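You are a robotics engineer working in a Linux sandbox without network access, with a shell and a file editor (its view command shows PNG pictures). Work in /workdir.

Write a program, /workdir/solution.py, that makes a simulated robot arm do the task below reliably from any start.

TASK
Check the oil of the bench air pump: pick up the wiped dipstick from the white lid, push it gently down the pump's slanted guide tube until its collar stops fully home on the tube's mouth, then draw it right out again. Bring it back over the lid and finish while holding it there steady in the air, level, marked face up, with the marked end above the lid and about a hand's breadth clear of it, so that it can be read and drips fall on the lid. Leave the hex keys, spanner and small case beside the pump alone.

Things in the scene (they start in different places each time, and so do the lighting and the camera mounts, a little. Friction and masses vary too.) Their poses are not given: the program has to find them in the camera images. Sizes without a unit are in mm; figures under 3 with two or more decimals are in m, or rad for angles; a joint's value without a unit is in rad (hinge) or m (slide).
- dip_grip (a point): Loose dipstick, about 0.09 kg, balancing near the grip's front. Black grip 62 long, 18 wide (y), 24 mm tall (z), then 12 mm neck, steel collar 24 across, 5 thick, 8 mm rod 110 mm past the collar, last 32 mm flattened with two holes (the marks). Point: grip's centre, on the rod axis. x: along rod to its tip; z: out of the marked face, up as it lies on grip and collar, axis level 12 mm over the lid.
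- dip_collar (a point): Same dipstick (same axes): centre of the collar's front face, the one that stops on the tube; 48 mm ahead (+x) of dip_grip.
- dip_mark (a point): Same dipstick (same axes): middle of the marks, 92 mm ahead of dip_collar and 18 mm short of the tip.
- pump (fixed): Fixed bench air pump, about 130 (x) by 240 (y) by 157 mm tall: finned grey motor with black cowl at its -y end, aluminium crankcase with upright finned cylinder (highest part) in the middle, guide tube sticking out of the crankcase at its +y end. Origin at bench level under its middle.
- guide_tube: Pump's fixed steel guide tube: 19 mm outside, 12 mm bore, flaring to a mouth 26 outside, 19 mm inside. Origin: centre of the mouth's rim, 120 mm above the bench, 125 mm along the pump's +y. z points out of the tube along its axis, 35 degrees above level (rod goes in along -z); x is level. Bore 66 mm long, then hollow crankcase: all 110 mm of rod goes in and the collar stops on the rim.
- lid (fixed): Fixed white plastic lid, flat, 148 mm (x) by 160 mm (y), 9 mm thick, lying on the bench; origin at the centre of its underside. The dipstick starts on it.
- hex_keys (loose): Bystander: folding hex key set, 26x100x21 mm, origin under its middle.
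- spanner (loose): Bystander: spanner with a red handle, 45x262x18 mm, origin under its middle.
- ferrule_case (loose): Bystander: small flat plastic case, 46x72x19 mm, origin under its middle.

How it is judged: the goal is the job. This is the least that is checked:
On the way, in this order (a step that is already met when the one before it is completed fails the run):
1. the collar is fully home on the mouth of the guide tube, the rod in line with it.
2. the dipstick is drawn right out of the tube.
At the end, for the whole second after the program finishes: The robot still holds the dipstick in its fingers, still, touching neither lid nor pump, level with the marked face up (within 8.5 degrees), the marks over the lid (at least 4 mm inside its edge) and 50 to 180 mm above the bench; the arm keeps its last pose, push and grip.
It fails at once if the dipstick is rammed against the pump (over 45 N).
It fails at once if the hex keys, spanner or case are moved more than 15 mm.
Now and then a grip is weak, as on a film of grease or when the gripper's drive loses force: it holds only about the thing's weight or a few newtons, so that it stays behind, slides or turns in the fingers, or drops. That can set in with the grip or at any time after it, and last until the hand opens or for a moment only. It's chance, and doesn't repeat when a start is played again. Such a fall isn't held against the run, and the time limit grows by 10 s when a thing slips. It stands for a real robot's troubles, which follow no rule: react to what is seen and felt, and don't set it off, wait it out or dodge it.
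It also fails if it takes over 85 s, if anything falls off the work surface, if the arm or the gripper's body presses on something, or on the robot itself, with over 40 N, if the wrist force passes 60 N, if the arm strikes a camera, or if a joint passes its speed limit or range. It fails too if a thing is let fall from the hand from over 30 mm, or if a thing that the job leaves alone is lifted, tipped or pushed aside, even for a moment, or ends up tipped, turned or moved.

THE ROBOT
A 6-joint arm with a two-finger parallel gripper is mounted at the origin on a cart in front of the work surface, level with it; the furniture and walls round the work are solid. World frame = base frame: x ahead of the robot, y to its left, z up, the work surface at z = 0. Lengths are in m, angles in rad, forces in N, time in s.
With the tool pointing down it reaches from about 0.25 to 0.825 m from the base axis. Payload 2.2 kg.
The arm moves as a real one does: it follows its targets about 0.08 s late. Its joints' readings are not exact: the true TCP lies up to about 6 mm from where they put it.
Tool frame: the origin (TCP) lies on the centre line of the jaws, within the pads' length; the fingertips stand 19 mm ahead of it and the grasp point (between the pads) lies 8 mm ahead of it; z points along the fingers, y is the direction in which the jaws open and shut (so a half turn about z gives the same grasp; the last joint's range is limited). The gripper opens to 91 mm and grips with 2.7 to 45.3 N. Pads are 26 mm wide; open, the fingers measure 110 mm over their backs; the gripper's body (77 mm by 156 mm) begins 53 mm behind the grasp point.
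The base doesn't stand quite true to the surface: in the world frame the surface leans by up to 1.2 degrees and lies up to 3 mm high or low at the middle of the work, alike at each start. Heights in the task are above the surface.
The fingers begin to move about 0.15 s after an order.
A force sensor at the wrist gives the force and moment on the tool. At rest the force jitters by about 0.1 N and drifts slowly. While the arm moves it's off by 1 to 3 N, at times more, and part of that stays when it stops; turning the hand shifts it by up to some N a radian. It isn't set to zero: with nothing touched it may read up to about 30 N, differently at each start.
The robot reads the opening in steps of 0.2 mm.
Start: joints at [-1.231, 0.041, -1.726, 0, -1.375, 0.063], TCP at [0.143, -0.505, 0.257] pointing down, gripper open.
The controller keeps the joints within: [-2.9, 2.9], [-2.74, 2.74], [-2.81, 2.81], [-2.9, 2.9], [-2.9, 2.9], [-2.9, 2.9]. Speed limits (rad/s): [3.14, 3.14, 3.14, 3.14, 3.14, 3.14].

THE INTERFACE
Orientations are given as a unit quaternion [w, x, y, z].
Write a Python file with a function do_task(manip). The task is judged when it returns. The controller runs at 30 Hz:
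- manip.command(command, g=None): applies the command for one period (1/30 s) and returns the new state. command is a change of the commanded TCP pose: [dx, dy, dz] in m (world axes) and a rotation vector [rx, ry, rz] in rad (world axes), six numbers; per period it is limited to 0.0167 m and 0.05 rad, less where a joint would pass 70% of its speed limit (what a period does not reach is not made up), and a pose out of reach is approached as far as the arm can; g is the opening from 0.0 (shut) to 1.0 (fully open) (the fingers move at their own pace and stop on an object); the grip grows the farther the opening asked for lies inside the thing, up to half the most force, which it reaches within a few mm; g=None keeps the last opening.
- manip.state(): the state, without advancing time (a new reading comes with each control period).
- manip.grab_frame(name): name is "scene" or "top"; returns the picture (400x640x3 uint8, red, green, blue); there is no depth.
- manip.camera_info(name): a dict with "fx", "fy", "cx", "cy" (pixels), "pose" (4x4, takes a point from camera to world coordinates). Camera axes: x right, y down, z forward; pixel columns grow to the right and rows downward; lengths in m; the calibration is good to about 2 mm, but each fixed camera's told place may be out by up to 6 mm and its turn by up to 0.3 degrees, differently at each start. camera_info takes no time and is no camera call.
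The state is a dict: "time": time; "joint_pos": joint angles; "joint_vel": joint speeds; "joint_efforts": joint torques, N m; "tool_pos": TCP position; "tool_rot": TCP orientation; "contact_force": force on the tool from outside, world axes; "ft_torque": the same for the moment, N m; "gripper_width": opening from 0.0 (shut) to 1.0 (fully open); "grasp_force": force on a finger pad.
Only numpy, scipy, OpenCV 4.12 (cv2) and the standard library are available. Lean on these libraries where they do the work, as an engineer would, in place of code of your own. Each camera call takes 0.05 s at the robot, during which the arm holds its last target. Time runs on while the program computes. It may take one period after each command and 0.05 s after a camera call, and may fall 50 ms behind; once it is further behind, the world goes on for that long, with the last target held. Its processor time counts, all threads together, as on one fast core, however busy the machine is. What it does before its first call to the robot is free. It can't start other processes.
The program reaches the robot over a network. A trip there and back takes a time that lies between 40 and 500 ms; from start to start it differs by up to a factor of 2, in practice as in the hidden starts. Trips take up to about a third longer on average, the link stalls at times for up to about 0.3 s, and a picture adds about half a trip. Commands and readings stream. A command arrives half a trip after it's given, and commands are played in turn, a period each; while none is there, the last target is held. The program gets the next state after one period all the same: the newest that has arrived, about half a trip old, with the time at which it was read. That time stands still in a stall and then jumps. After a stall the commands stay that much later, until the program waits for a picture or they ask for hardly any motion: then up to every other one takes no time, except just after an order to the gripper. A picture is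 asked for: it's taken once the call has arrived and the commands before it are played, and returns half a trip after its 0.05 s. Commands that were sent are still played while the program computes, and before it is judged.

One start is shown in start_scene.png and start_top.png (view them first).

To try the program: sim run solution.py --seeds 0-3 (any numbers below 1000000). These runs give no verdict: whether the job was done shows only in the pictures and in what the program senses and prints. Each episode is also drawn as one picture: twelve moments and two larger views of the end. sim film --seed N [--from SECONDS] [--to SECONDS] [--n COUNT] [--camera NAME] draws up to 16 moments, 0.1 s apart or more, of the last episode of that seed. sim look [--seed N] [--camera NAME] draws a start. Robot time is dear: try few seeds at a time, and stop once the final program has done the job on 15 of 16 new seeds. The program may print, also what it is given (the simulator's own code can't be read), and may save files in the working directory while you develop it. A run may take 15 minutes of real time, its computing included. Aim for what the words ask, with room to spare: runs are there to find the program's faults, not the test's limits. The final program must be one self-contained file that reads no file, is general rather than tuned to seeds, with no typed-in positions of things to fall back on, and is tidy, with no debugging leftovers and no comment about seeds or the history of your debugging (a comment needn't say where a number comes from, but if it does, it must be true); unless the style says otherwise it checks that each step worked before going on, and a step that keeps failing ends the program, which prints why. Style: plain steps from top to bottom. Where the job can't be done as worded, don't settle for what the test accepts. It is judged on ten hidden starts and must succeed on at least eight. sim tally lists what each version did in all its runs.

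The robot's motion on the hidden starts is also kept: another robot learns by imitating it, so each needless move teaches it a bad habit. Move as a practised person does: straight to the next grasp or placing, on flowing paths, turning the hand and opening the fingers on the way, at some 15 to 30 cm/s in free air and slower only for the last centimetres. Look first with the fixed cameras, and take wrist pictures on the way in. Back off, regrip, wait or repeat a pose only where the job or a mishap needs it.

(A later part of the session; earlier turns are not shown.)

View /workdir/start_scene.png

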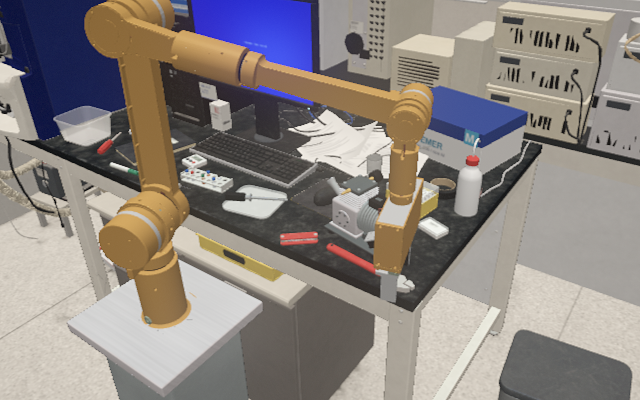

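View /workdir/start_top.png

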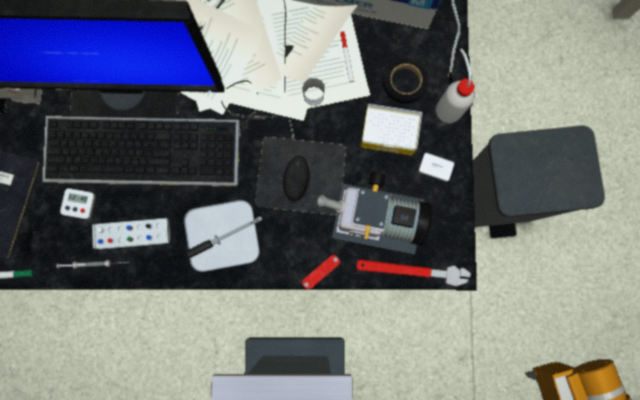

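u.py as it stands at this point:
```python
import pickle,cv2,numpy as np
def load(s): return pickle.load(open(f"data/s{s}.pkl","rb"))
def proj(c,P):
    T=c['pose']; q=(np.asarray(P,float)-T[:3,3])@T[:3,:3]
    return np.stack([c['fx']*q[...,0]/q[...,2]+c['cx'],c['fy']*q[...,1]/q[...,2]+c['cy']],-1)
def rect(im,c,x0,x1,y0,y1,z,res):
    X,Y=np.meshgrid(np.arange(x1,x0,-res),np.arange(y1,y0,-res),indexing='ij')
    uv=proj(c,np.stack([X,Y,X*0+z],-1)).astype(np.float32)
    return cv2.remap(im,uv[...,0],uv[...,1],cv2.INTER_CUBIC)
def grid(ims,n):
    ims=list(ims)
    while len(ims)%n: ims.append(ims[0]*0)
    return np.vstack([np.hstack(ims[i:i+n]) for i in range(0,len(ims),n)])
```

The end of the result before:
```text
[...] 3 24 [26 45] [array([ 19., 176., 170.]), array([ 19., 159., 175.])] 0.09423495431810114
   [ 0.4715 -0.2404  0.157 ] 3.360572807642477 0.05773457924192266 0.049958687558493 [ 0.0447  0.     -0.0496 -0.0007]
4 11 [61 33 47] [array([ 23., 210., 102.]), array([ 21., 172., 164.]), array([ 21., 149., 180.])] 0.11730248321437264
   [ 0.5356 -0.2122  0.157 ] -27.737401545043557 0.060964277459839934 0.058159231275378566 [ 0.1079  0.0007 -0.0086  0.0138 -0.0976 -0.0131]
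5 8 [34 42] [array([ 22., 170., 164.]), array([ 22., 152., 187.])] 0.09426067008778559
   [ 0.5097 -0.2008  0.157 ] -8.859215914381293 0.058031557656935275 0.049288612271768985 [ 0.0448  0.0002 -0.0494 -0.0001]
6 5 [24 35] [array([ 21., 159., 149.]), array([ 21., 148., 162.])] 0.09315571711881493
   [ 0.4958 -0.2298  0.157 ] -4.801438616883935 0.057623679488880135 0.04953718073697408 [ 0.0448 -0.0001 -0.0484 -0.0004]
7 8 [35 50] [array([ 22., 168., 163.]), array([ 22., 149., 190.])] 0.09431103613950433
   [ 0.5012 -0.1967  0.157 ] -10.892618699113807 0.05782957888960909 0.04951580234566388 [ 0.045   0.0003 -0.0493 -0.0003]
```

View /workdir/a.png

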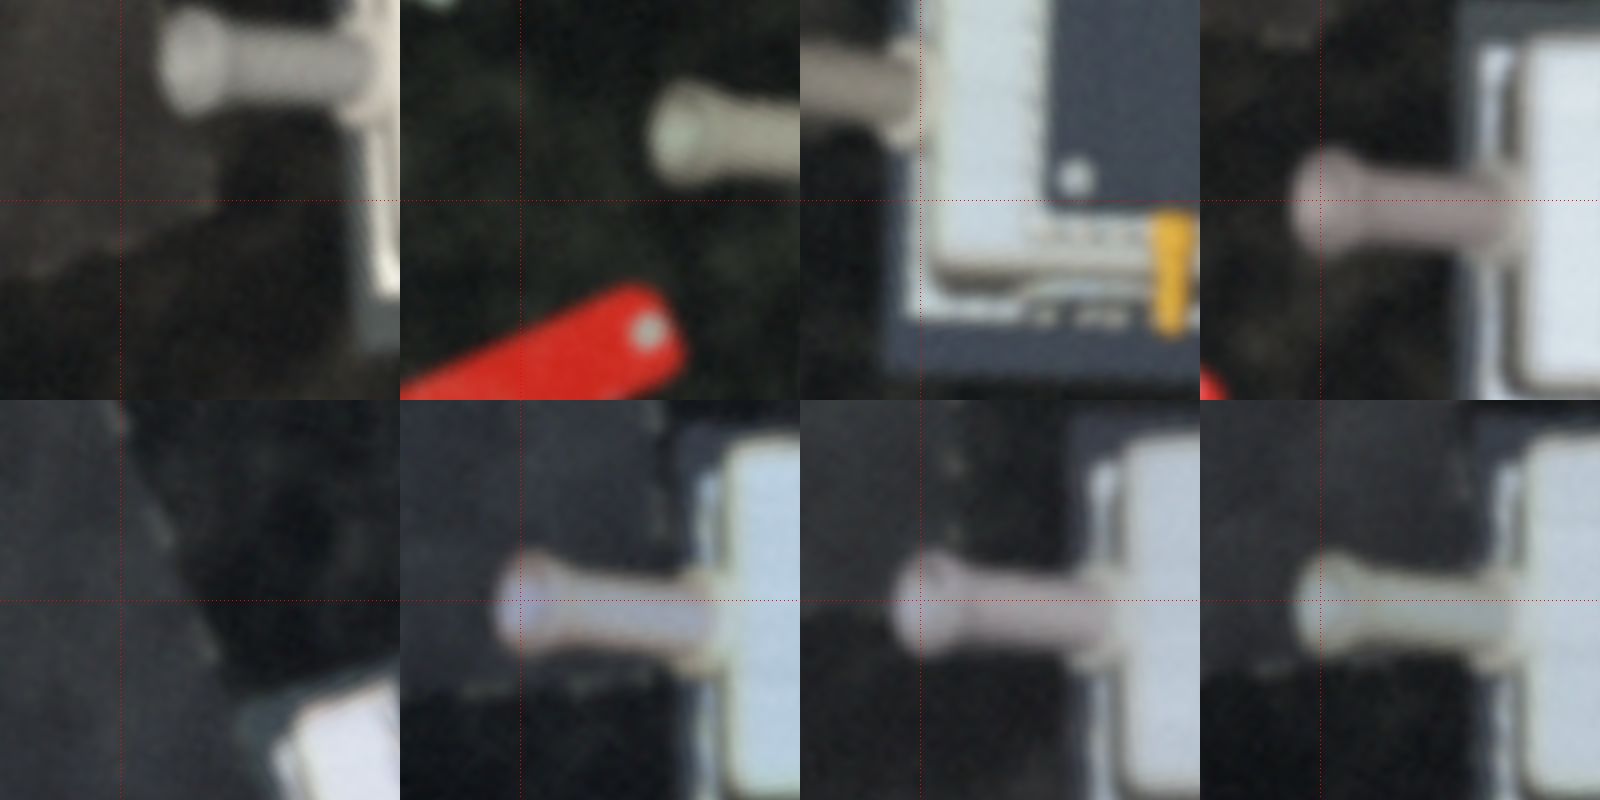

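```bash
cd /workdir; cat > p1.py <<'E'
import itertools
import cv2
import numpy as np
from scipy import ndimage, optimize, special
from scipy.interpolate import BPoly
from scipy.spatial.transform import Rotation

UP = np.array([0.0, 0.0, 1.0])
MOUTH_HEIGHT = 0.120
TUBE_SLANT = np.radians(35)
HEAD_HEIGHT = 0.157
HEAD_TO_MOUTH = 0.107
HEAD_BOLTS = np.array([[x, y, 0] for x in (-0.0248, 0.0248) for y in (-0.029, 0.029)])
LID_TOP=0.009

def frame(position, yaw=0.0, pitch=0.0):
    pose = np.eye(4)
    pose[:3, :3] = Rotation.from_euler("ZY", [yaw, pitch]).as_matrix()
    pose[:3, 3] = position
    return pose

def place(pose, points):
    return np.asarray(points, float) @ pose[:3, :3].T + pose[:3, 3]

def heading(v):
    return np.arctan2(v[1], v[0])

def rings(*sections):
    a = np.linspace(0, 2 * np.pi, 16, endpoint=False)
    return np.vstack([np.c_[np.full_like(a, x), ry * np.cos(a), rz * np.sin(a)] for x, ry, rz in sections])

TUBE = [rings((0, .013, .013), (.002,.013,.013),(.012, .0095, .0095)), rings((.004, .0095, .0095), (.06, .0095, .0095))]

def sample(image, pixels, order=1):
    return ndimage.map_coordinates(image, [pixels[..., 1], pixels[..., 0]], order=order, prefilter=False)

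class Camera:
    def __init__(self, manip, name, blur):
        info = manip.camera_info(name)
        self.manip, self.name, self.blur = manip, name, blur
        self.pose = np.array(info["pose"])
        self.focal = np.array([info["fx"], info["fy"]])
        self.centre = np.array([info["cx"], info["cy"]])
    def shoot(self):
        self.rgb = self.manip.grab_frame(self.name)
        self.grey = cv2.cvtColor(self.rgb.astype(np.float32), cv2.COLOR_RGB2GRAY)
    def project(self, points):
        p = (points - self.pose[:3, 3]) @ self.pose[:3, :3]
        return p[..., :2] / p[..., 2:] * self.focal + self.centre
    def at_height(self, pixels, z):
        ray = ((pixels - self.centre) / self.focal) @ self.pose[:3, :2].T + self.pose[:3, 2]
        return self.pose[:3, 3] + ray * (z - self.pose[2, 3]) / ray[..., 2:]
    def mask(self, solids, margin):
        mask = np.zeros(self.grey.shape, np.uint8)
        for points in solids:
            hull = cv2.convexHull(self.project(points).round().astype(np.int32))
            cv2.fillConvexPoly(mask, hull, 1)
            cv2.polylines(mask, [hull], True, 1, 2 * margin)
        return mask
    def cover(self, points, pixels):
        hull = cv2.convexHull(self.project(points).astype(np.float32))[:, 0].astype(float)
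        edge = np.roll(hull, -1, 0) - hull
        normal = edge[:, ::-1] * [1, -1] / np.linalg.norm(edge, axis=1)[:, None]
        outside = (normal @ pixels.T - np.sum(normal * hull, 1)[:, None]).max(0)
        return special.ndtr(-outside / self.blur)

def find_head(top):
    brass = cv2.inRange(cv2.cvtColor(top.rgb, cv2.COLOR_RGB2HSV), (12, 100, 90), (32, 255, 255))
    _, _, stats, centres = cv2.connectedComponentsWithStats(brass)
    fittings = top.at_height(centres[(stats[:, 4] > 10) & (stats[:, 4] < 120)], 0.147)
    spots = cv2.GaussianBlur(top.grey, (0, 0), 0.8) - cv2.GaussianBlur(top.grey, (0, 0), 1.3)
    def bolts(p):
        return sample(spots, top.project(place(frame([p[0], p[1], HEAD_HEIGHT], p[2]), HEAD_BOLTS)), 3)
    found=[]
    for a, b in itertools.permutations(fittings, 2):
        if abs(np.linalg.norm(a - b) - 0.094) < 0.008:
            guess = np.r_[(0.524 * a + 0.476 * b)[:2], heading(a - b) - np.pi / 2]
            case, motor = sample(top.grey, top.project(place(frame([*guess[:2], .11], guess[2]), [[-.048,0,0],[.055,0,0]])))
            if case>motor:
                p = optimize.minimize(lambda p: -bolts(p).sum(), guess, method="Nelder-Mead", options=dict(
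                    initial_simplex=guess + np.vstack([np.zeros(3), np.diag([.002, .002, .04])]), xatol=2e-4, fatol=.05)).x
                found.append((bolts(p).min(), p, case, motor))
    print([(round(float(f[0]),1),f[2].round(),f[3].round()) for f in found],end=' ')
    p=max(found,key=lambda f:f[0])[1]
    return np.r_[p[:2],HEAD_HEIGHT],p[2]

def tube_shift(cam, tube, reach):
    solids = [place(tube, s) for s in TUBE]
    near = [solids[0], place(tube, rings((0, .0095, .0095), (.018, .0095, .0095)))]
    pixels = np.argwhere(cam.mask(near, 2))[:, ::-1].astype(float)
    shape = np.max([cam.cover(s, pixels) for s in solids], 0)
    shifts = np.mgrid[-reach:reach + 1, -reach:reach + 1].reshape(2, -1).T
    seen = sample(cam.grey, pixels + shifts[:, None], 0)
    match = np.corrcoef(shape, seen)[0, 1:]
    best = match.argmax()
    ramp = np.c_[np.ones(len(pixels)), pixels - pixels.mean(0)]
    def misfit(shift):
        c = np.max([cam.cover(s, pixels - shift) for s in solids], 0)[:, None]
        basis = np.hstack([c * ramp, (1 - c) * ramp])
        return basis @ np.linalg.lstsq(basis, seen[best], rcond=None)[0] - seen[best]
    r=optimize.least_squares(misfit, [0, 0], method="lm", xtol=1e-3)
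    print(cam.name,match[best].round(2),(shifts[best]+r.x).round(2),r.fun.std().round(1),end=' ')
    return shifts[best] + r.x

def find_tube(top, scene):
    head, yaw = find_head(top)
    mouth = place(frame(head, yaw), [-HEAD_TO_MOUTH, 0, MOUTH_HEIGHT - HEAD_HEIGHT])
    mouth = top.at_height(top.project(mouth) + tube_shift(top, frame(mouth, yaw, TUBE_SLANT), 3), MOUTH_HEIGHT)
    tube = frame(mouth, heading(head - mouth), TUBE_SLANT)
    scene.centre += tube_shift(scene, tube, 9)
    print('yaw',np.degrees([yaw,heading(head-mouth)-yaw]).round(2),np.linalg.norm((head-mouth)[:2]).round(4),mouth.round(4))
    return tube

def find_lid(top):
    white = cv2.morphologyEx((top.grey > 120).astype(np.uint8), cv2.MORPH_CLOSE, np.ones((5, 5)))
    white = cv2.morphologyEx(white, cv2.MORPH_OPEN, np.ones((7, 7)))
    for contour in cv2.findContours(white, cv2.RETR_EXTERNAL, cv2.CHAIN_APPROX_SIMPLE)[0]:
        outline = top.at_height(cv2.convexHull(contour)[:, 0], LID_TOP)
        flat = outline[:, :2].astype(np.float32)
        centre, size, _ = cv2.minAreaRect(flat)
        if np.allclose(sorted(size), (.148,.160), atol=0.012) and cv2.contourArea(flat) > 0.88 * np.prod(size):
            return np.r_[centre, LID_TOP], outline

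def rough_stick(top, lid, outline):
    inside = cv2.erode(top.mask([outline],0), np.ones((5,5)))
    dark = cv2.morphologyEx(inside & (top.grey < 0.5*np.median(top.grey[inside>0])), cv2.MORPH_OPEN, np.ones((3,3)))
    pts = top.at_height(np.argwhere(dark)[:, ::-1], 0.025)
    axis = np.linalg.svd(pts-pts.mean(0),full_matrices=False)[2][0]
    axis *= np.sign(axis@(lid-pts.mean(0)))
    c = pts.mean(0)+axis*(((pts-pts.mean(0))@axis).max()-.031)
    return frame([c[0],c[1],.021],heading(axis))
E
cat > v.py <<'E'
from u import *
from p1 import *
import time
class M:
    def __init__(s,d): s.d=d
    def camera_info(s,n): return s.d[n+'_info']
    def grab_frame(s,n): return s.d[n][0]
def ov(cam,solids,c,r=20,k=8):
    u=cam.project(c).round().astype(int)
    im=cv2.resize(cam.rgb[u[1]-r:u[1]+r,u[0]-r:u[0]+r,::-1],None,fx=k,fy=k,interpolation=cv2.INTER_CUBIC)
    for s in solids:
        cv2.polylines(im,[cv2.convexHull(((cam.project(s)-u+r+.5)*k-.5).round().astype(np.int32))],True,(0,0,255),1)
    return im
if __name__=="__main__":
  O=[]
  for s in range(8):
    m=M(load(s));top=Camera(m,'top',1.0);sc=Camera(m,'scene',.6);top.shoot();sc.shoot()
    t=time.time();tube=find_tube(top,sc);lid,o=find_lid(top);S=rough_stick(top,lid,o);print(time.time()-t,lid,S[:3,3],np.degrees(heading(S[:,0])))
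    O+=[ov(c,[place(tube,x) for x in TUBE],tube[:3,3],16,10) for c in (top,sc)]
  cv2.imwrite('a.png',grid(O,4))
E
cp v.py vv.py; python3 v.py
```

View /workdir/a.png

```text
[(17.5, np.float32(239.0), np.float32(30.0))] top 0.97 [-0.9  -0.22] 7.1 scene 0.95 [-0.13 -0.44] 7.6 yaw [-1.0949e+02  1.0000e-01] 0.109 [ 0.5441 -0.1314  0.12  ]
0.020665884017944336 [0.49092934 0.14067566 0.009     ] [0.50733277 0.20430033 0.021     ] -105.86741734785576
[(12.6, np.float32(201.0), np.float32(24.0))] top 0.97 [-0.93  0.28] 10.1 scene 0.93 [ 3.21 -1.6 ] 10.3 yaw [-7.193e+01 -4.000e-02] 0.1091 [ 0.4504 -0.0825  0.12  ]
0.01794719696044922 [0.4677847  0.09680613 0.009     ] [0.47418926 0.14537609 0.021     ] -90.84565371980815
[(16.9, np.float32(205.0), np.float32(28.0))] top 0.92 [-1.15  0.08] 8.1 scene 0.94 [-3.09 -0.52] 11.8 yaw [-106.02    0.42] 0.1094 [ 0.5298 -0.1021  0.12  ]
0.016132593154907227 [0.47384396 0.1393334  0.009     ] [0.46983756 0.19557589 0.021     ] -77.37556151820803
[(16.7, np.float32(223.0), np.float32(43.0))] top 0.96 [-0.93  0.48] 7.3 scene 0.93 [-2.5 -1.6] 9.3 yaw [-86.6    0.47] 0.1091 [ 0.4642 -0.1316  0.12  ]
0.015465021133422852 [0.46463865 0.08428369 0.009     ] [0.48437862 0.13372622 0.021     ] -99.30721962406479
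[(13.0, np.float32(223.0), np.float32(40.0))] top 0.98 [-0.81  0.12] 7.4 scene 0.91 [0.75 0.22] 9.8 yaw [-101.44    0.29] 0.1087 [ 0.5119 -0.0812  0.12  ]
0.015640974044799805 [0.47416842 0.11544257 0.009     ] [0.46259851 0.17782795 0.021     ] -81.85304956102821
[(0.4, np.float32(30.0), np.float32(26.0)), (0.0, np.float32(27.0), np.float32(23.0)), (15.3, np.float32(200.0), np.float32(53.0))] top 0.98 [-0.75 -0.01] 7.8 scene 0.9 [-1.5   0.05] 13.2 yaw [-98.85   0.11] 0.1086 [ 0.5262 -0.0934  0.12  ]
0.022145509719848633 [0.46409759 0.08410028 0.009     ] [0.47799446 0.14714805 0.021     ] -114.51853316286591
[(15.2, np.float32(193.0), np.float32(44.0))] top 0.97 [-0.88 -0.06] 9.4 scene 0.91 [-2.61 -4.17] 8.8 yaw [-9.481e+01  4.000e-02] 0.1089 [ 0.5048 -0.1212  0.12  ]
0.015863418579101562 [0.49044526 0.10977844 0.009     ] [0.492187   0.15978765 0.021     ] -79.75471368004179
[(14.0, np.float32(202.0), np.float32(42.0))] top 0.98 [-0.93  0.11] 8.1 scene 0.9 [ 0.12 -0.31] 10.2 yaw [-100.89    0.31] 0.1089 [ 0.5212 -0.0896  0.12  ]
0.016451358795166016 [0.46958277 0.13560303 0.009     ] [0.48153218 0.19388628 0.021     ] -91.29400285181552
```

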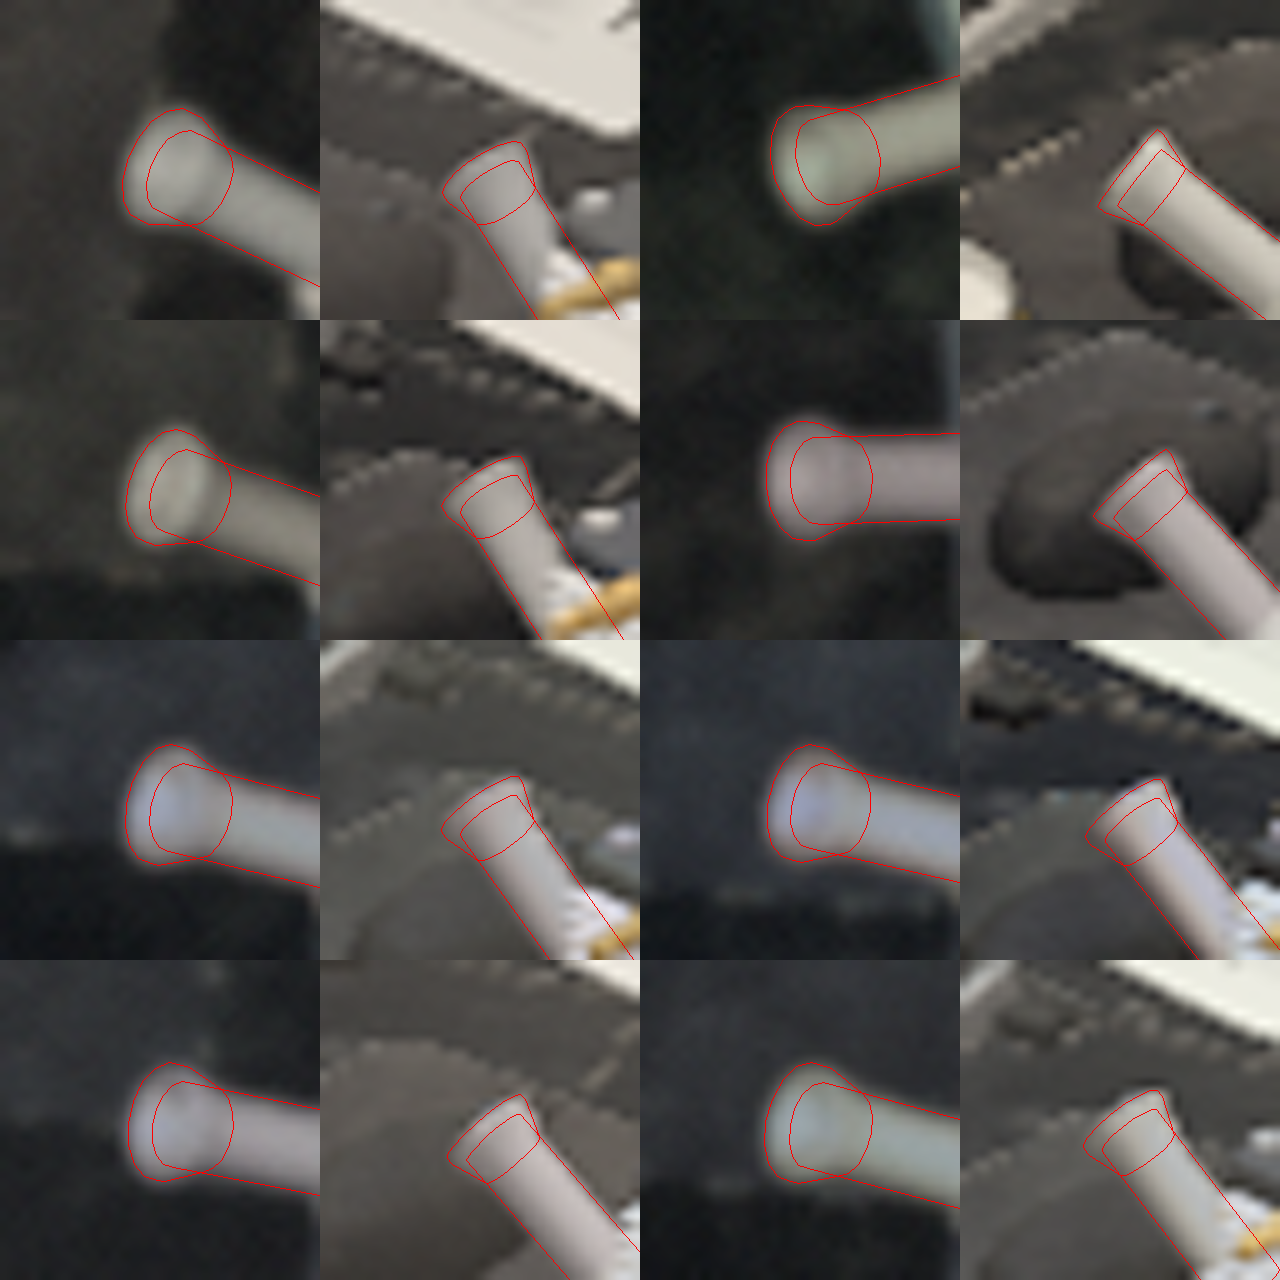

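```bash
cd /workdir; cat p1.py > e1.py; cat >> e1.py <<'E'
import pickle
LOG=[];PICS=[]
class Arm:
    def __init__(s,m):
        s.m=m;s.state=m.state();s.target=s.pose()
    def pose(s):
        T=np.eye(4);T[:3,3]=s.state['tool_pos'];T[:3,:3]=Rotation.from_quat(s.state['tool_rot'],scalar_first=True).as_matrix();return T
    def step(s,T,g=None):
        s.state=s.m.command(np.r_[T[:3,3]-s.target[:3,3],Rotation.from_matrix(T[:3,:3]@s.target[:3,:3].T).as_rotvec()],g);s.target=T.copy()
        LOG.append((s.state,s.target))
    def move(s,T,via=(),g=None,v=.2):
        c=BPoly(np.array([s.target[:3,3],*via,T[:3,3]])[:,None],[0,1]);u=np.linspace(0,1,200)
        L=np.r_[0,np.cumsum(np.linalg.norm(np.diff(c(u),axis=0),axis=1))]
        R0=s.target[:3,:3];rv=Rotation.from_matrix(T[:3,:3]@R0.T).as_rotvec()
        n=int(30*max(L[-1]/v,np.linalg.norm(rv)/.6,.5))
        for i in range(1,n+1):
            k=.5-.5*np.cos(np.pi*i/n);P=np.eye(4);P[:3,3]=c(np.interp(k*L[-1],L,u));P[:3,:3]=Rotation.from_rotvec(rv*k*k*(3-2*k)).as_matrix()@R0;s.step(P,g)
    def wait(s,n,g=None):
        for i in range(n): s.step(s.target,g)
def do_task(m):
    top=Camera(m,'top',1.0);sc=Camera(m,'scene',.6);a=Arm(m)
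    def pic():
        top.shoot();sc.shoot();a.state=m.state();PICS.append((top.rgb,sc.rgb,a.pose(),len(LOG)))
    pic()
    tube=find_tube(top,sc);lid,o=find_lid(top);S=rough_stick(top,lid,o)
    H=frame([.012,0,.0095],0,-np.radians(32))@np.diag([1,-1,-1,1.])
    G=frame([0,0,.008])@S@H
    a.move(G,[G[:3,3]+[0,0,.22]],.6);a.wait(10);pic()
    f0=a.state['contact_force']
    for i in range(120):
        a.step(frame([0,0,-.0002])@a.target)
        if a.state['contact_force'][2]-f0[2]>3:break
    z=a.state['tool_pos'][2];print('touch',z,'nominal',.009+.019*np.cos(.5585)+.013*np.sin(.5585))
    a.wait(12)
    G[2,3]=z+.003;a.move(G);a.wait(30,0.);print(a.state['gripper_width']*91,a.state['grasp_force'])
    S[2,3]=z-.0230+.012;H=np.linalg.inv(S)@G
    P=tube@frame([-.158-.025,0,0])@H
    a.move(P,[G[:3,3]+[0,0,.17]]);a.wait(4);pic();a.wait(10)
    F=frame([lid[0],lid[1],.11],heading(tube[:,0]))@frame([-.14,0,0])@H
    a.move(F);a.wait(4);pic();a.wait(5)
    pickle.dump(dict(log=LOG,pics=PICS,H=H,top_info=m.camera_info('top'),scene_info=m.camera_info('scene')),open('data/run.pkl','wb'))
E
for s in 0 1 3; do sim run e1.py --seeds $s; mv data/run.pkl data/e$s.pkl; done
```

```text
seed 0: ran (14.49 s)
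  peaks (forces smoothed over 0.04 s; joint_speed as a share of its limit): {'wrist_N': 8.89, 'joint_speed': 0.48}
  printed:
    [(17.4, np.float32(239.0), np.float32(30.0))] top 0.96 [-0.88 -0.27] 7.0 scene 0.95 [-0.13 -0.44] 7.7 yaw [-1.0945e+02  5.0000e-02] 0.109 [ 0.5441 -0.1314  0.12  ]
    touch 0.03548445004975061 nominal 0.03200185913604958
    17.859198423127467 22.644113302230835
seed 0 drawn, picture: /workdir/pics/film_9_0.png
1 run
seed 1: ran (12.93 s)
  peaks (forces smoothed over 0.04 s; joint_speed as a share of its limit): {'wrist_N': 10.0, 'joint_speed': 0.6}
  printed:
    [(12.6, np.float32(199.0), np.float32(24.0))] top 0.97 [-0.91  0.23] 10.1 scene 0.93 [ 3.21 -1.6 ] 10.3 yaw [-71.9   -0.09] 0.109 [ 0.4504 -0.0825  0.12  ]
    touch 0.03610929705519773 nominal 0.03200185913604958
    17.859198423127467 22.620057463645935
seed 1 drawn, picture: /workdir/pics/film_10_1.png
1 run
seed 3: ran (13.25 s)
  peaks (forces smoothed over 0.04 s; joint_speed as a share of its limit): {'wrist_N': 10.15, 'joint_speed': 0.52}
  printed:
    [(16.9, np.float32(222.0), np.float32(44.0))] top 0.96 [-0.92  0.52] 7.4 scene 0.93 [-2.48 -1.6 ] 9.2 yaw [-86.6    0.52] 0.1091 [ 0.4641 -0.1316  0.12  ]
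    touch 0.03584268236864669 nominal 0.03200185913604958
    17.859198423127467 22.518489360809326
seed 3 drawn, picture: /workdir/pics/film_11_3.png
1 run
```

View /workdir/pics/film_9_0.png

```bash
cd /workdir; cat > v.py <<'E'
from u import *
np.set_printoptions(precision=2,suppress=True,linewidth=170)
O=[]
for s in (0,1,3):
    d=pickle.load(open(f'data/e{s}.pkl','rb'))
    for p in d['pics'][2:]:
        for i,n in enumerate(('top','scene')):
            u=proj(d[n+'_info'],p[2][:3,3]+[0,-.06,-.02]).astype(int)
            O.append(cv2.resize(p[i][u[1]-50:u[1]+50,u[0]-58:u[0]+58,::-1],None,fx=4,fy=4,interpolation=cv2.INTER_CUBIC))
    if s==0:
        print([p[3] for p in d['pics']])
        for i,(st,T) in enumerate(d['log']):
            if i%3==0: print(i,round(st['time'],2),T[:3,3]*1e3,(st['tool_pos']-T[:3,3])*1e3,st['contact_force'],st['ft_torque']*10,round(st['gripper_width']*91,1),round(st['grasp_force'],1))
cv2.imwrite('a.png',grid(O,4))
E
python3 v.py
```

View /workdir/a.png

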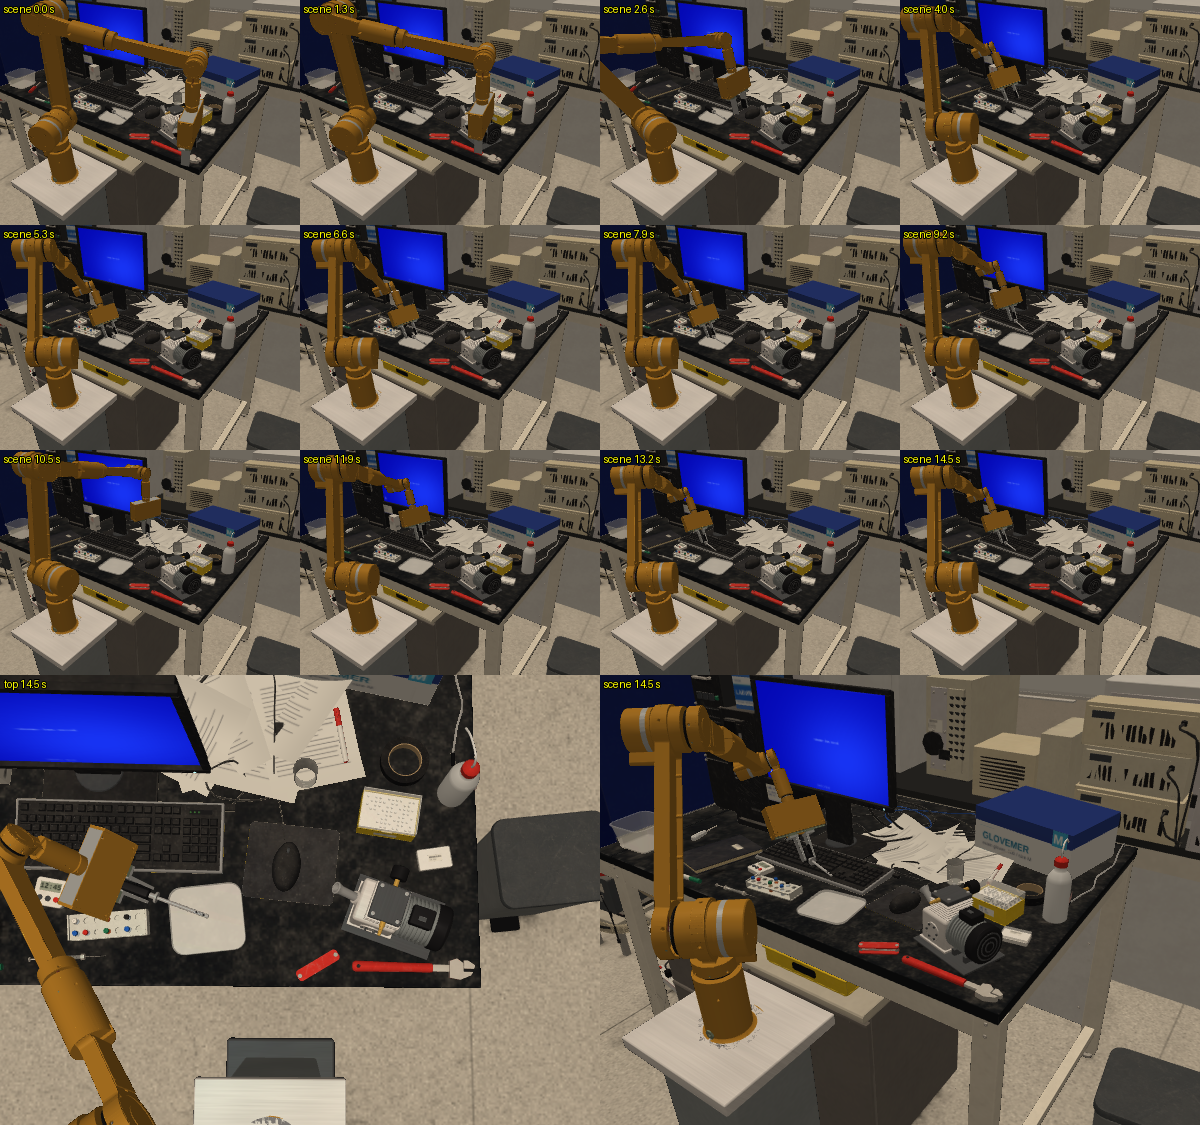

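```text
[0, 140, 276, 334]
0 0.43 [ 143.43 -504.54  256.65] [-0.06 -0.11 -0.01] [ 2.27  4.25 -7.14] [ 1.47 -0.13  0.37] 91.0 0.0
3 0.55 [ 144.3  -502.85  256.65] [-0.93 -1.8  -0.  ] [ 2.27  4.1  -7.17] [ 1.45 -0.14  0.36] 91.0 0.0
6 0.62 [ 146.22 -499.15  256.66] [-2.85 -5.48  0.03] [ 2.2   4.28 -7.32] [ 1.52 -0.1   0.4 ] 91.0 0.0
9 0.72 [ 149.16 -493.46  256.66] [ -5.62 -11.1    1.4 ] [ 1.67  4.01 -7.51] [1.44 0.04 0.43] 89.1 0.0
12 0.83 [ 153.12 -485.81  256.66] [ -6.95 -17.16   4.94] [ 1.58  3.86 -6.59] [ 1.39 -0.19  0.43] 78.2 0.0
15 0.94 [ 158.08 -476.23  256.63] [ -9.58 -21.67   4.32] [ 1.7   3.06 -7.7 ] [1.17 0.08 0.35] 66.2 0.0
18 1.05 [ 164.01 -464.78  256.57] [-11.72 -24.1    2.53] [ 2.04  4.25 -7.06] [1.35 0.05 0.43] 56.4 0.0
21 1.12 [ 170.87 -451.52  256.46] [-15.07 -29.83   1.95] [ 2.03  4.67 -7.29] [ 1.32 -0.02  0.4 ] 55.0 0.0
24 1.25 [ 178.64 -436.52  256.28] [-15.4  -30.87   1.57] [ 1.79  4.09 -7.09] [1.26 0.04 0.37] 54.6 0.0
27 1.32 [ 187.27 -419.85  256.  ] [-18.9  -37.89   1.6 ] [ 1.31  4.32 -7.58] [ 1.4  -0.1   0.37] 54.6 0.0
30 1.45 [ 196.71 -401.6   255.62] [-19.23 -38.13   1.73] [ 2.09  2.86 -7.34] [ 1.43 -0.01  0.39] 54.6 0.0
33 1.55 [ 206.92 -381.88  255.09] [-20.99 -41.55   2.02] [ 2.    4.93 -6.98] [1.55 0.03 0.4 ] 54.6 0.0
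36 1.64 [ 217.83 -360.79  254.4 ] [-23.5  -46.31   2.4 ] [ 2.87  4.23 -5.32] [ 1.55 -0.19  0.44] 54.6 0.0
39 1.73 [ 229.41 -338.43  253.51] [-26.   -51.06   2.87] [ 3.38  5.03 -7.37] [ 1.63 -0.14  0.45] 54.6 0.0
42 1.84 [ 241.57 -314.93  252.39] [-26.68 -52.22   3.33] [ 2.74  4.02 -7.74] [1.77 0.01 0.5 ] 54.6 0.0
45 1.92 [ 254.26 -290.42  251.01] [-30.96 -60.36   4.13] [ 3.67  3.98 -6.85] [ 1.99 -0.07  0.54] 54.6 0.0
48 2.04 [ 267.4  -265.02  249.33] [-29.34 -56.98   4.57] [ 3.91  4.38 -7.89] [ 2.13 -0.18  0.55] 54.6 0.0
51 2.11 [ 280.93 -238.88  247.3 ] [-34.65 -67.09   5.77] [ 2.62  4.36 -7.2 ] [ 2.29 -0.12  0.55] 54.6 0.0
54 2.23 [ 294.78 -212.14  244.9 ] [-33.55 -64.78   6.45] [ 1.77  3.44 -7.12] [ 2.39 -0.21  0.5 ] 54.6 0.0
57 2.34 [ 308.85 -184.94  242.09] [-31.6  -62.12   7.16] [ 3.41  5.09 -7.88] [ 2.84 -0.2   0.6 ] 54.6 0.0
60 2.44 [ 323.08 -157.45  238.81] [-31.05 -63.45   8.27] [ 2.93  5.2  -9.49] [ 3.05 -0.25  0.58] 54.6 0.0
63 2.55 [ 337.39 -129.8   235.02] [-30.11 -61.55   9.23] [ 2.95  3.69 -8.69] [ 3.42 -0.59  0.71] 54.6 0.0
66 2.64 [ 351.69 -102.17  230.68] [-31.44 -63.83  12.22] [ 3.15  3.53 -8.45] [ 3.56 -0.5   0.64] 54.6 0.0
69 2.74 [365.9  -74.73 225.75] [-32.49 -63.35  12.47] [  4.35   5.46 -10.  ] [ 3.78 -0.69  0.73] 54.6 0.0
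72 2.83 [379.93 -47.62 220.16] [-37.35 -67.22  11.21] [ 2.83  4.49 -8.61] [ 4.05 -0.51  0.51] 54.6 0.0
75 2.94 [393.69 -21.04 213.87] [-35.34 -61.97  11.33] [ 4.8   4.38 -8.99] [ 4.31 -0.85  0.82] 54.6 0.0
78 3.05 [407.09   4.85 206.83] [-33.57 -58.63  12.84] [ 3.33  1.73 -7.12] [ 4.62 -1.06  0.78] 54.6 0.0
81 3.14 [420.04  29.86 198.99] [-33.97 -59.34  15.28] [ 3.73  3.32 -8.54] [ 4.75 -0.94  0.69] 54.6 0.0
84 3.23 [432.43  53.8  190.28] [-34.06 -59.51  17.96] [ 4.77  2.13 -9.61] [ 5.01 -1.16  0.79] 54.6 0.0
87 3.35 [444.16  76.46 180.67] [-30.59 -52.88  18.96] [ 3.4   0.95 -8.78] [ 5.17 -1.34  0.87] 54.6 0.0
90 3.44 [455.11  97.62 170.12] [-30.07 -51.96  21.95] [ 3.8   2.67 -7.8 ] [ 5.35 -1.35  0.8 ] 54.6 0.0
93 3.55 [465.17 117.06 158.62] [-27.18 -46.61  23.57] [  4.83   1.43 -10.57] [ 5.68 -1.47  0.78] 54.6 0.0
96 3.62 [474.2  134.5  146.18] [-28.55 -49.73  29.45] [  3.54   2.26 -10.77] [ 5.67 -1.56  0.88] 54.6 0.0
99 3.75 [482.07 149.71 132.91] [-21.98 -38.63  28.47] [ 4.25  2.52 -9.62] [ 6.02 -1.67  0.91] 54.6 0.0
102 3.84 [488.66 162.45 119.04] [-19.51 -35.27  31.63] [ 5.3   2.93 -8.7 ] [ 6.   -1.72  0.96] 54.6 0.0
105 3.93 [493.9  172.56 104.91] [-16.93 -30.85  34.14] [  3.54   3.21 -10.46] [ 6.28 -1.75  0.88] 54.6 0.0
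108 4.05 [497.79 180.08  91.05] [-13.43 -23.05  32.58] [ 4.73  2.34 -9.09] [ 6.24 -1.87  0.89] 54.6 0.0
111 4.15 [500.45 185.23  78.04] [-11.18 -17.93  32.02] [ 4.78  1.35 -9.92] [ 6.38 -1.97  1.01] 54.6 0.0
114 4.24 [502.11 188.43  66.39] [ -8.85 -13.55  30.9 ] [ 4.77  1.66 -8.76] [ 6.26 -1.99  1.  ] 54.6 0.0
117 4.35 [503.03 190.2   56.53] [-6.49 -9.03 26.41] [  4.44   1.41 -10.51] [ 6.16 -1.81  0.92] 54.6 0.0
120 4.44 [503.46 191.04  48.7 ] [-4.49 -5.74 22.97] [ 4.43  2.02 -9.65] [ 6.2  -1.99  1.  ] 54.6 0.0
123 4.53 [503.62 191.35  43.05] [-2.52 -3.28 18.63] [  4.93   3.15 -10.17] [ 6.33 -1.89  1.  ] 54.6 0.0
126 4.65 [503.66 191.42  39.64] [-1.09 -1.63 11.69] [  4.85   2.1  -10.02] [ 6.26 -1.98  1.03] 54.6 0.0
129 4.72 [503.66 191.42  38.5 ] [-0.63 -1.16  7.84] [ 4.56  2.2  -9.57] [ 6.22 -1.9   0.98] 54.6 0.0
132 4.83 [503.66 191.42  38.5 ] [-0.31 -0.8   2.99] [ 4.42  2.08 -9.93] [ 6.29 -1.92  1.05] 54.6 0.0
135 4.94 [503.66 191.42  38.5 ] [-0.14 -0.63  0.9 ] [ 4.57  2.32 -9.53] [ 6.3  -1.93  1.01] 54.6 0.0
138 5.05 [503.66 191.42  38.5 ] [ 0.06 -0.48  0.84] [ 4.18  2.14 -9.58] [ 6.19 -1.9   1.08] 54.6 0.0
141 5.62 [503.66 191.42  38.1 ] [ 0.19 -0.39  1.32] [ 4.19  2.17 -9.37] [ 6.12 -1.92  0.89] 54.6 0.0
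144 5.68 [503.66 191.42  37.5 ] [ 0.19 -0.39  1.92] [ 4.33  2.12 -9.41] [ 6.08 -1.87  0.93] 54.6 0.0
147 5.81 [503.66 191.42  36.9 ] [-0.   -0.26  2.36] [ 4.51  2.47 -9.29] [ 6.19 -2.03  1.02] 54.6 0.0
150 5.92 [503.66 191.42  36.3 ] [ 0.08 -0.17  2.08] [ 4.64  1.99 -9.28] [ 6.07 -1.96  0.99] 54.6 0.0
153 6.03 [503.66 191.42  35.7 ] [ 0.05 -0.17  1.97] [ 4.41  2.35 -9.27] [ 6.12 -1.87  0.96] 54.6 0.0
156 6.12 [503.66 191.42  35.1 ] [ 0.07 -0.13  1.99] [ 4.32  2.39 -9.58] [ 6.21 -1.97  1.01] 54.6 0.0
159 6.21 [503.66 191.42  34.5 ] [ 0.09 -0.11  2.12] [ 4.28  2.08 -9.52] [ 6.19 -1.97  0.99] 54.6 0.0
162 6.33 [503.66 191.42  33.9 ] [ 0.12 -0.06  2.06] [ 4.24  2.04 -9.24] [ 6.18 -1.98  1.09] 54.6 0.0
165 6.4 [503.66 191.42  33.3 ] [ 0.12 -0.07  2.32] [ 4.52  2.29 -8.15] [ 5.23 -1.18  1.07] 54.6 0.7
168 6.52 [503.66 191.42  33.1 ] [ 0.12 -0.08  2.28] [ 4.39  2.49 -4.61] [3.03 0.84 0.9 ] 54.6 2.5
171 6.62 [503.66 191.42  33.1 ] [ 0.12 -0.09  2.13] [ 4.58  3.21 -1.29] [1.12 2.5  0.69] 54.6 4.1
174 6.7 [503.66 191.42  33.1 ] [ 0.11 -0.09  2.1 ] [ 4.65  3.19 -0.6 ] [0.75 2.89 0.63] 54.6 4.4
177 6.82 [503.66 191.42  33.1 ] [ 0.12 -0.09  2.09] [ 4.68  3.21 -0.67] [0.77 2.97 0.66] 54.6 4.4
180 6.92 [503.66 191.42  33.33] [ 0.12 -0.09  1.87] [ 4.52  3.11 -0.63] [0.79 3.01 0.57] 54.6 4.4
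183 7.03 [503.66 191.42  34.45] [ 0.12 -0.09  0.75] [ 4.66  3.2  -0.68] [0.82 3.04 0.55] 54.6 4.4
186 7.12 [503.66 191.42  36.07] [ 0.12 -0.09 -0.88] [ 4.54  3.01 -0.63] [0.74 3.   0.62] 54.6 4.4
189 7.22 [503.66 191.42  37.59] [ 0.12 -0.09 -2.4 ] [ 4.51  3.13 -0.62] [0.75 2.99 0.62] 54.6 4.4
192 7.32 [503.66 191.42  38.43] [ 0.12 -0.09 -3.23] [ 4.56  3.13 -0.63] [0.72 3.08 0.61] 54.6 4.4
195 7.42 [503.66 191.42  38.48] [ 0.12 -0.09 -3.29] [ 4.55  3.24 -0.85] [0.82 2.99 0.67] 54.6 4.4
198 7.53 [503.66 191.42  38.48] [ 0.15 -0.06 -3.12] [ 4.18  2.4  -4.11] [2.14 1.85 0.7 ] 54.6 2.7
201 7.62 [503.66 191.42  38.48] [ 0.15 -0.06 -3.12] [ 4.17  2.44 -3.98] [2.14 1.75 0.66] 54.6 2.7
204 7.72 [503.66 191.42  38.48] [-0.31  0.01 -3.06] [ 1.37  3.28 -5.83] [ 4.71  5.62 -2.07] 50.1 1.8
207 7.81 [503.66 191.42  38.48] [-0.34  0.07 -2.95] [ 3.12  2.79 -8.24] [ 5.62  1.39 -0.4 ] 40.9 0.8
210 7.92 [503.66 191.42  38.48] [ 0.05  0.3  -1.99] [ 4.44  2.72 -9.19] [ 6.16 -2.    1.07] 28.1 0.0
213 8.03 [503.66 191.42  38.48] [-0.03  0.18 -0.84] [ 4.39  1.31 -9.85] [ 5.99 -1.78  1.82] 17.9 22.6
216 8.12 [503.66 191.42  38.48] [ 0.1   0.31 -0.35] [  4.27   2.5  -10.41] [ 7.08 -2.15  0.9 ] 17.9 22.6
219 8.22 [503.66 191.42  38.48] [-0.07  0.15  0.21] [  4.34   2.16 -10.23] [ 6.91 -2.18  0.96] 17.9 22.6
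222 8.3 [503.66 191.42  38.48] [-0.07  0.14  0.39] [  4.48   2.11 -10.48] [ 7.   -2.12  0.92] 17.9 22.6
225 8.43 [503.66 191.42  39.86] [-0.1   0.12 -0.8 ] [  4.3    2.05 -10.39] [ 7.04 -2.15  0.94] 17.9 22.6
228 8.5 [503.72 191.29  47.04] [-0.17  0.24 -7.92] [  4.45   2.21 -10.41] [ 6.93 -2.22  0.95] 17.9 22.6
231 8.62 [504.02 190.57  60.06] [ -0.69   0.75 -19.45] [  4.43   1.3  -11.25] [ 7.13 -2.31  1.06] 17.9 22.6
234 8.72 [504.95 188.38  78.32] [ -1.61   2.83 -33.39] [  5.01   2.25 -10.75] [ 7.32 -2.22  0.9 ] 17.9 22.6
237 8.82 [507.06 183.43 100.74] [ -3.71   7.54 -48.14] [  4.06   2.82 -12.52] [ 7.6  -2.03  0.8 ] 17.9 22.6
240 8.91 [510.96 174.25 125.63] [ -6.28  16.22 -58.54] [  3.95   1.4  -10.88] [ 7.25 -2.12  0.88] 17.9 22.6
243 9.02 [517.14 159.73 150.6 ] [ -8.49  29.29 -59.78] [  3.95   2.47 -10.01] [ 7.19 -1.9   0.83] 17.9 22.6
246 9.11 [525.57 139.9  173.09] [-12.91  44.2  -59.06] [  3.24   2.71 -10.3 ] [ 6.99 -2.14  0.83] 17.9 22.6
249 9.21 [535.63 116.23 191.37] [-19.93  55.88 -51.08] [  2.51   1.04 -11.64] [ 5.95 -1.46  0.65] 17.9 22.6
252 9.32 [546.41  90.88 205.06] [-22.42  61.37 -36.01] [ 5.5   3.28 -9.5 ] [ 5.22 -1.57  0.68] 17.9 22.6
255 9.4 [557.02  65.93 214.71] [-26.26  69.9  -29.31] [ 2.41  2.82 -6.8 ] [ 4.28 -1.45  0.62] 17.9 22.6
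258 9.52 [566.76  43.04 221.15] [-24.14  63.64 -15.5 ] [ 3.56  3.64 -8.91] [ 3.17 -1.4   0.67] 17.9 22.6
261 9.62 [575.06  23.51 225.24] [-23.45  54.39  -9.39] [ 7.39  2.59 -7.09] [ 2.03 -1.41  0.59] 17.9 22.6
264 9.7 [581.52   8.32 227.67] [-24.42  50.69  -8.22] [ 4.93  3.13 -8.87] [ 1.52 -0.93  0.48] 17.9 22.6
267 9.82 [585.85  -1.86 228.99] [-18.27  35.15  -1.64] [ 5.25  2.57 -8.75] [ 0.97 -1.14  0.46] 17.9 22.6
270 9.93 [587.85  -6.57 229.52] [-11.29  20.82   3.19] [ 4.6   3.2  -8.78] [ 0.6  -1.06  0.44] 17.9 22.6
273 10.03 [587.99  -6.89 229.55] [-4.94  8.63  4.66] [ 4.7   4.08 -9.3 ] [ 0.59 -0.91  0.45] 17.9 22.6
276 10.56 [587.99  -6.89 229.55] [-0.09  0.04  0.89] [ 4.75  3.06 -7.86] [ 0.91 -0.74  0.39] 17.9 22.6
279 10.67 [587.99  -6.89 229.55] [-0.09  0.07  0.73] [ 5.01  2.94 -7.76] [ 0.87 -0.94  0.44] 17.9 22.6
282 10.76 [587.99  -6.89 229.55] [-0.09  0.08  0.66] [ 4.74  2.83 -7.81] [ 0.96 -0.93  0.48] 17.9 22.6
285 10.87 [587.99  -6.89 229.55] [-0.1   0.09  0.62] [ 4.84  3.   -7.84] [ 0.94 -0.95  0.44] 17.9 22.6
288 10.95 [587.37  -3.83 228.34] [ 0.52 -3.18  1.81] [ 4.98  2.93 -7.97] [ 0.95 -0.85  0.43] 17.9 22.6
291 11.06 [585.53   5.23 224.78] [  2.36 -12.46   5.37] [ 5.    2.84 -8.06] [ 0.89 -0.94  0.48] 17.9 22.6
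294 11.16 [582.55  19.86 219.02] [  5.34 -26.51  11.12] [ 4.23  2.64 -8.43] [ 0.18 -0.96  0.46] 17.9 22.6
297 11.27 [578.59  39.4  211.34] [  9.77 -36.94  17.64] [ 4.85  1.97 -6.68] [ 0.26 -1.4   0.35] 17.9 22.6
300 11.36 [573.8   62.95 202.07] [ 11.78 -47.58  20.83] [ 4.6   1.36 -7.92] [ 0.45 -0.97  0.55] 17.9 22.6
303 11.45 [568.42  89.45 191.64] [ 13.16 -57.61  25.64] [ 4.84  1.19 -9.76] [ 0.71 -1.01  0.44] 17.9 22.6
306 11.54 [562.69 117.67 180.54] [ 15.54 -65.18  30.51] [ 4.67  0.68 -9.91] [ 1.17 -0.85  0.57] 17.9 22.6
309 11.67 [556.87 146.32 169.26] [ 13.33 -61.58  26.67] [ 4.52  1.   -7.54] [ 2.27 -1.14  0.62] 17.9 22.6
312 11.75 [551.23 174.11 158.33] [ 11.75 -66.52  25.82] [ 5.1   0.27 -8.78] [ 3.19 -1.48  0.65] 17.9 22.6
315 11.85 [546.02 199.75 148.24] [ 11.01 -63.35  24.38] [ 3.77  1.23 -8.1 ] [ 4.29 -1.9   0.73] 17.9 22.6
318 11.96 [541.48 222.07 139.46] [  9.52 -54.8   20.93] [  6.47   1.91 -10.61] [ 5.6  -2.22  0.81] 17.9 22.6
321 12.06 [537.83 240.07 132.38] [  7.86 -46.27  17.1 ] [  4.49   3.81 -11.46] [ 6.38 -2.39  0.89] 17.9 22.6
324 12.17 [535.22 252.9  127.33] [  5.39 -33.99  11.74] [  4.5    2.15 -11.97] [ 6.94 -2.45  0.88] 17.9 22.6
327 12.25 [533.78 259.99 124.54] [  3.59 -25.13   8.01] [  4.47   4.02 -10.82] [ 7.37 -2.36  0.73] 17.9 22.6
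330 12.37 [533.5  261.36 124.  ] [  1.09 -10.69   2.73] [  4.35   3.08 -11.65] [ 7.3  -2.43  0.83] 17.9 22.6
333 12.43 [533.5  261.36 124.  ] [ 0.6  -5.09  1.26] [  4.06   2.89 -10.39] [ 7.43 -2.51  0.91] 17.9 22.6
336 12.99 [533.5  261.36 124.  ] [ 0.29 -0.58  1.19] [  4.72   1.85 -10.3 ] [ 6.9  -2.52  1.  ] 17.9 22.6
```

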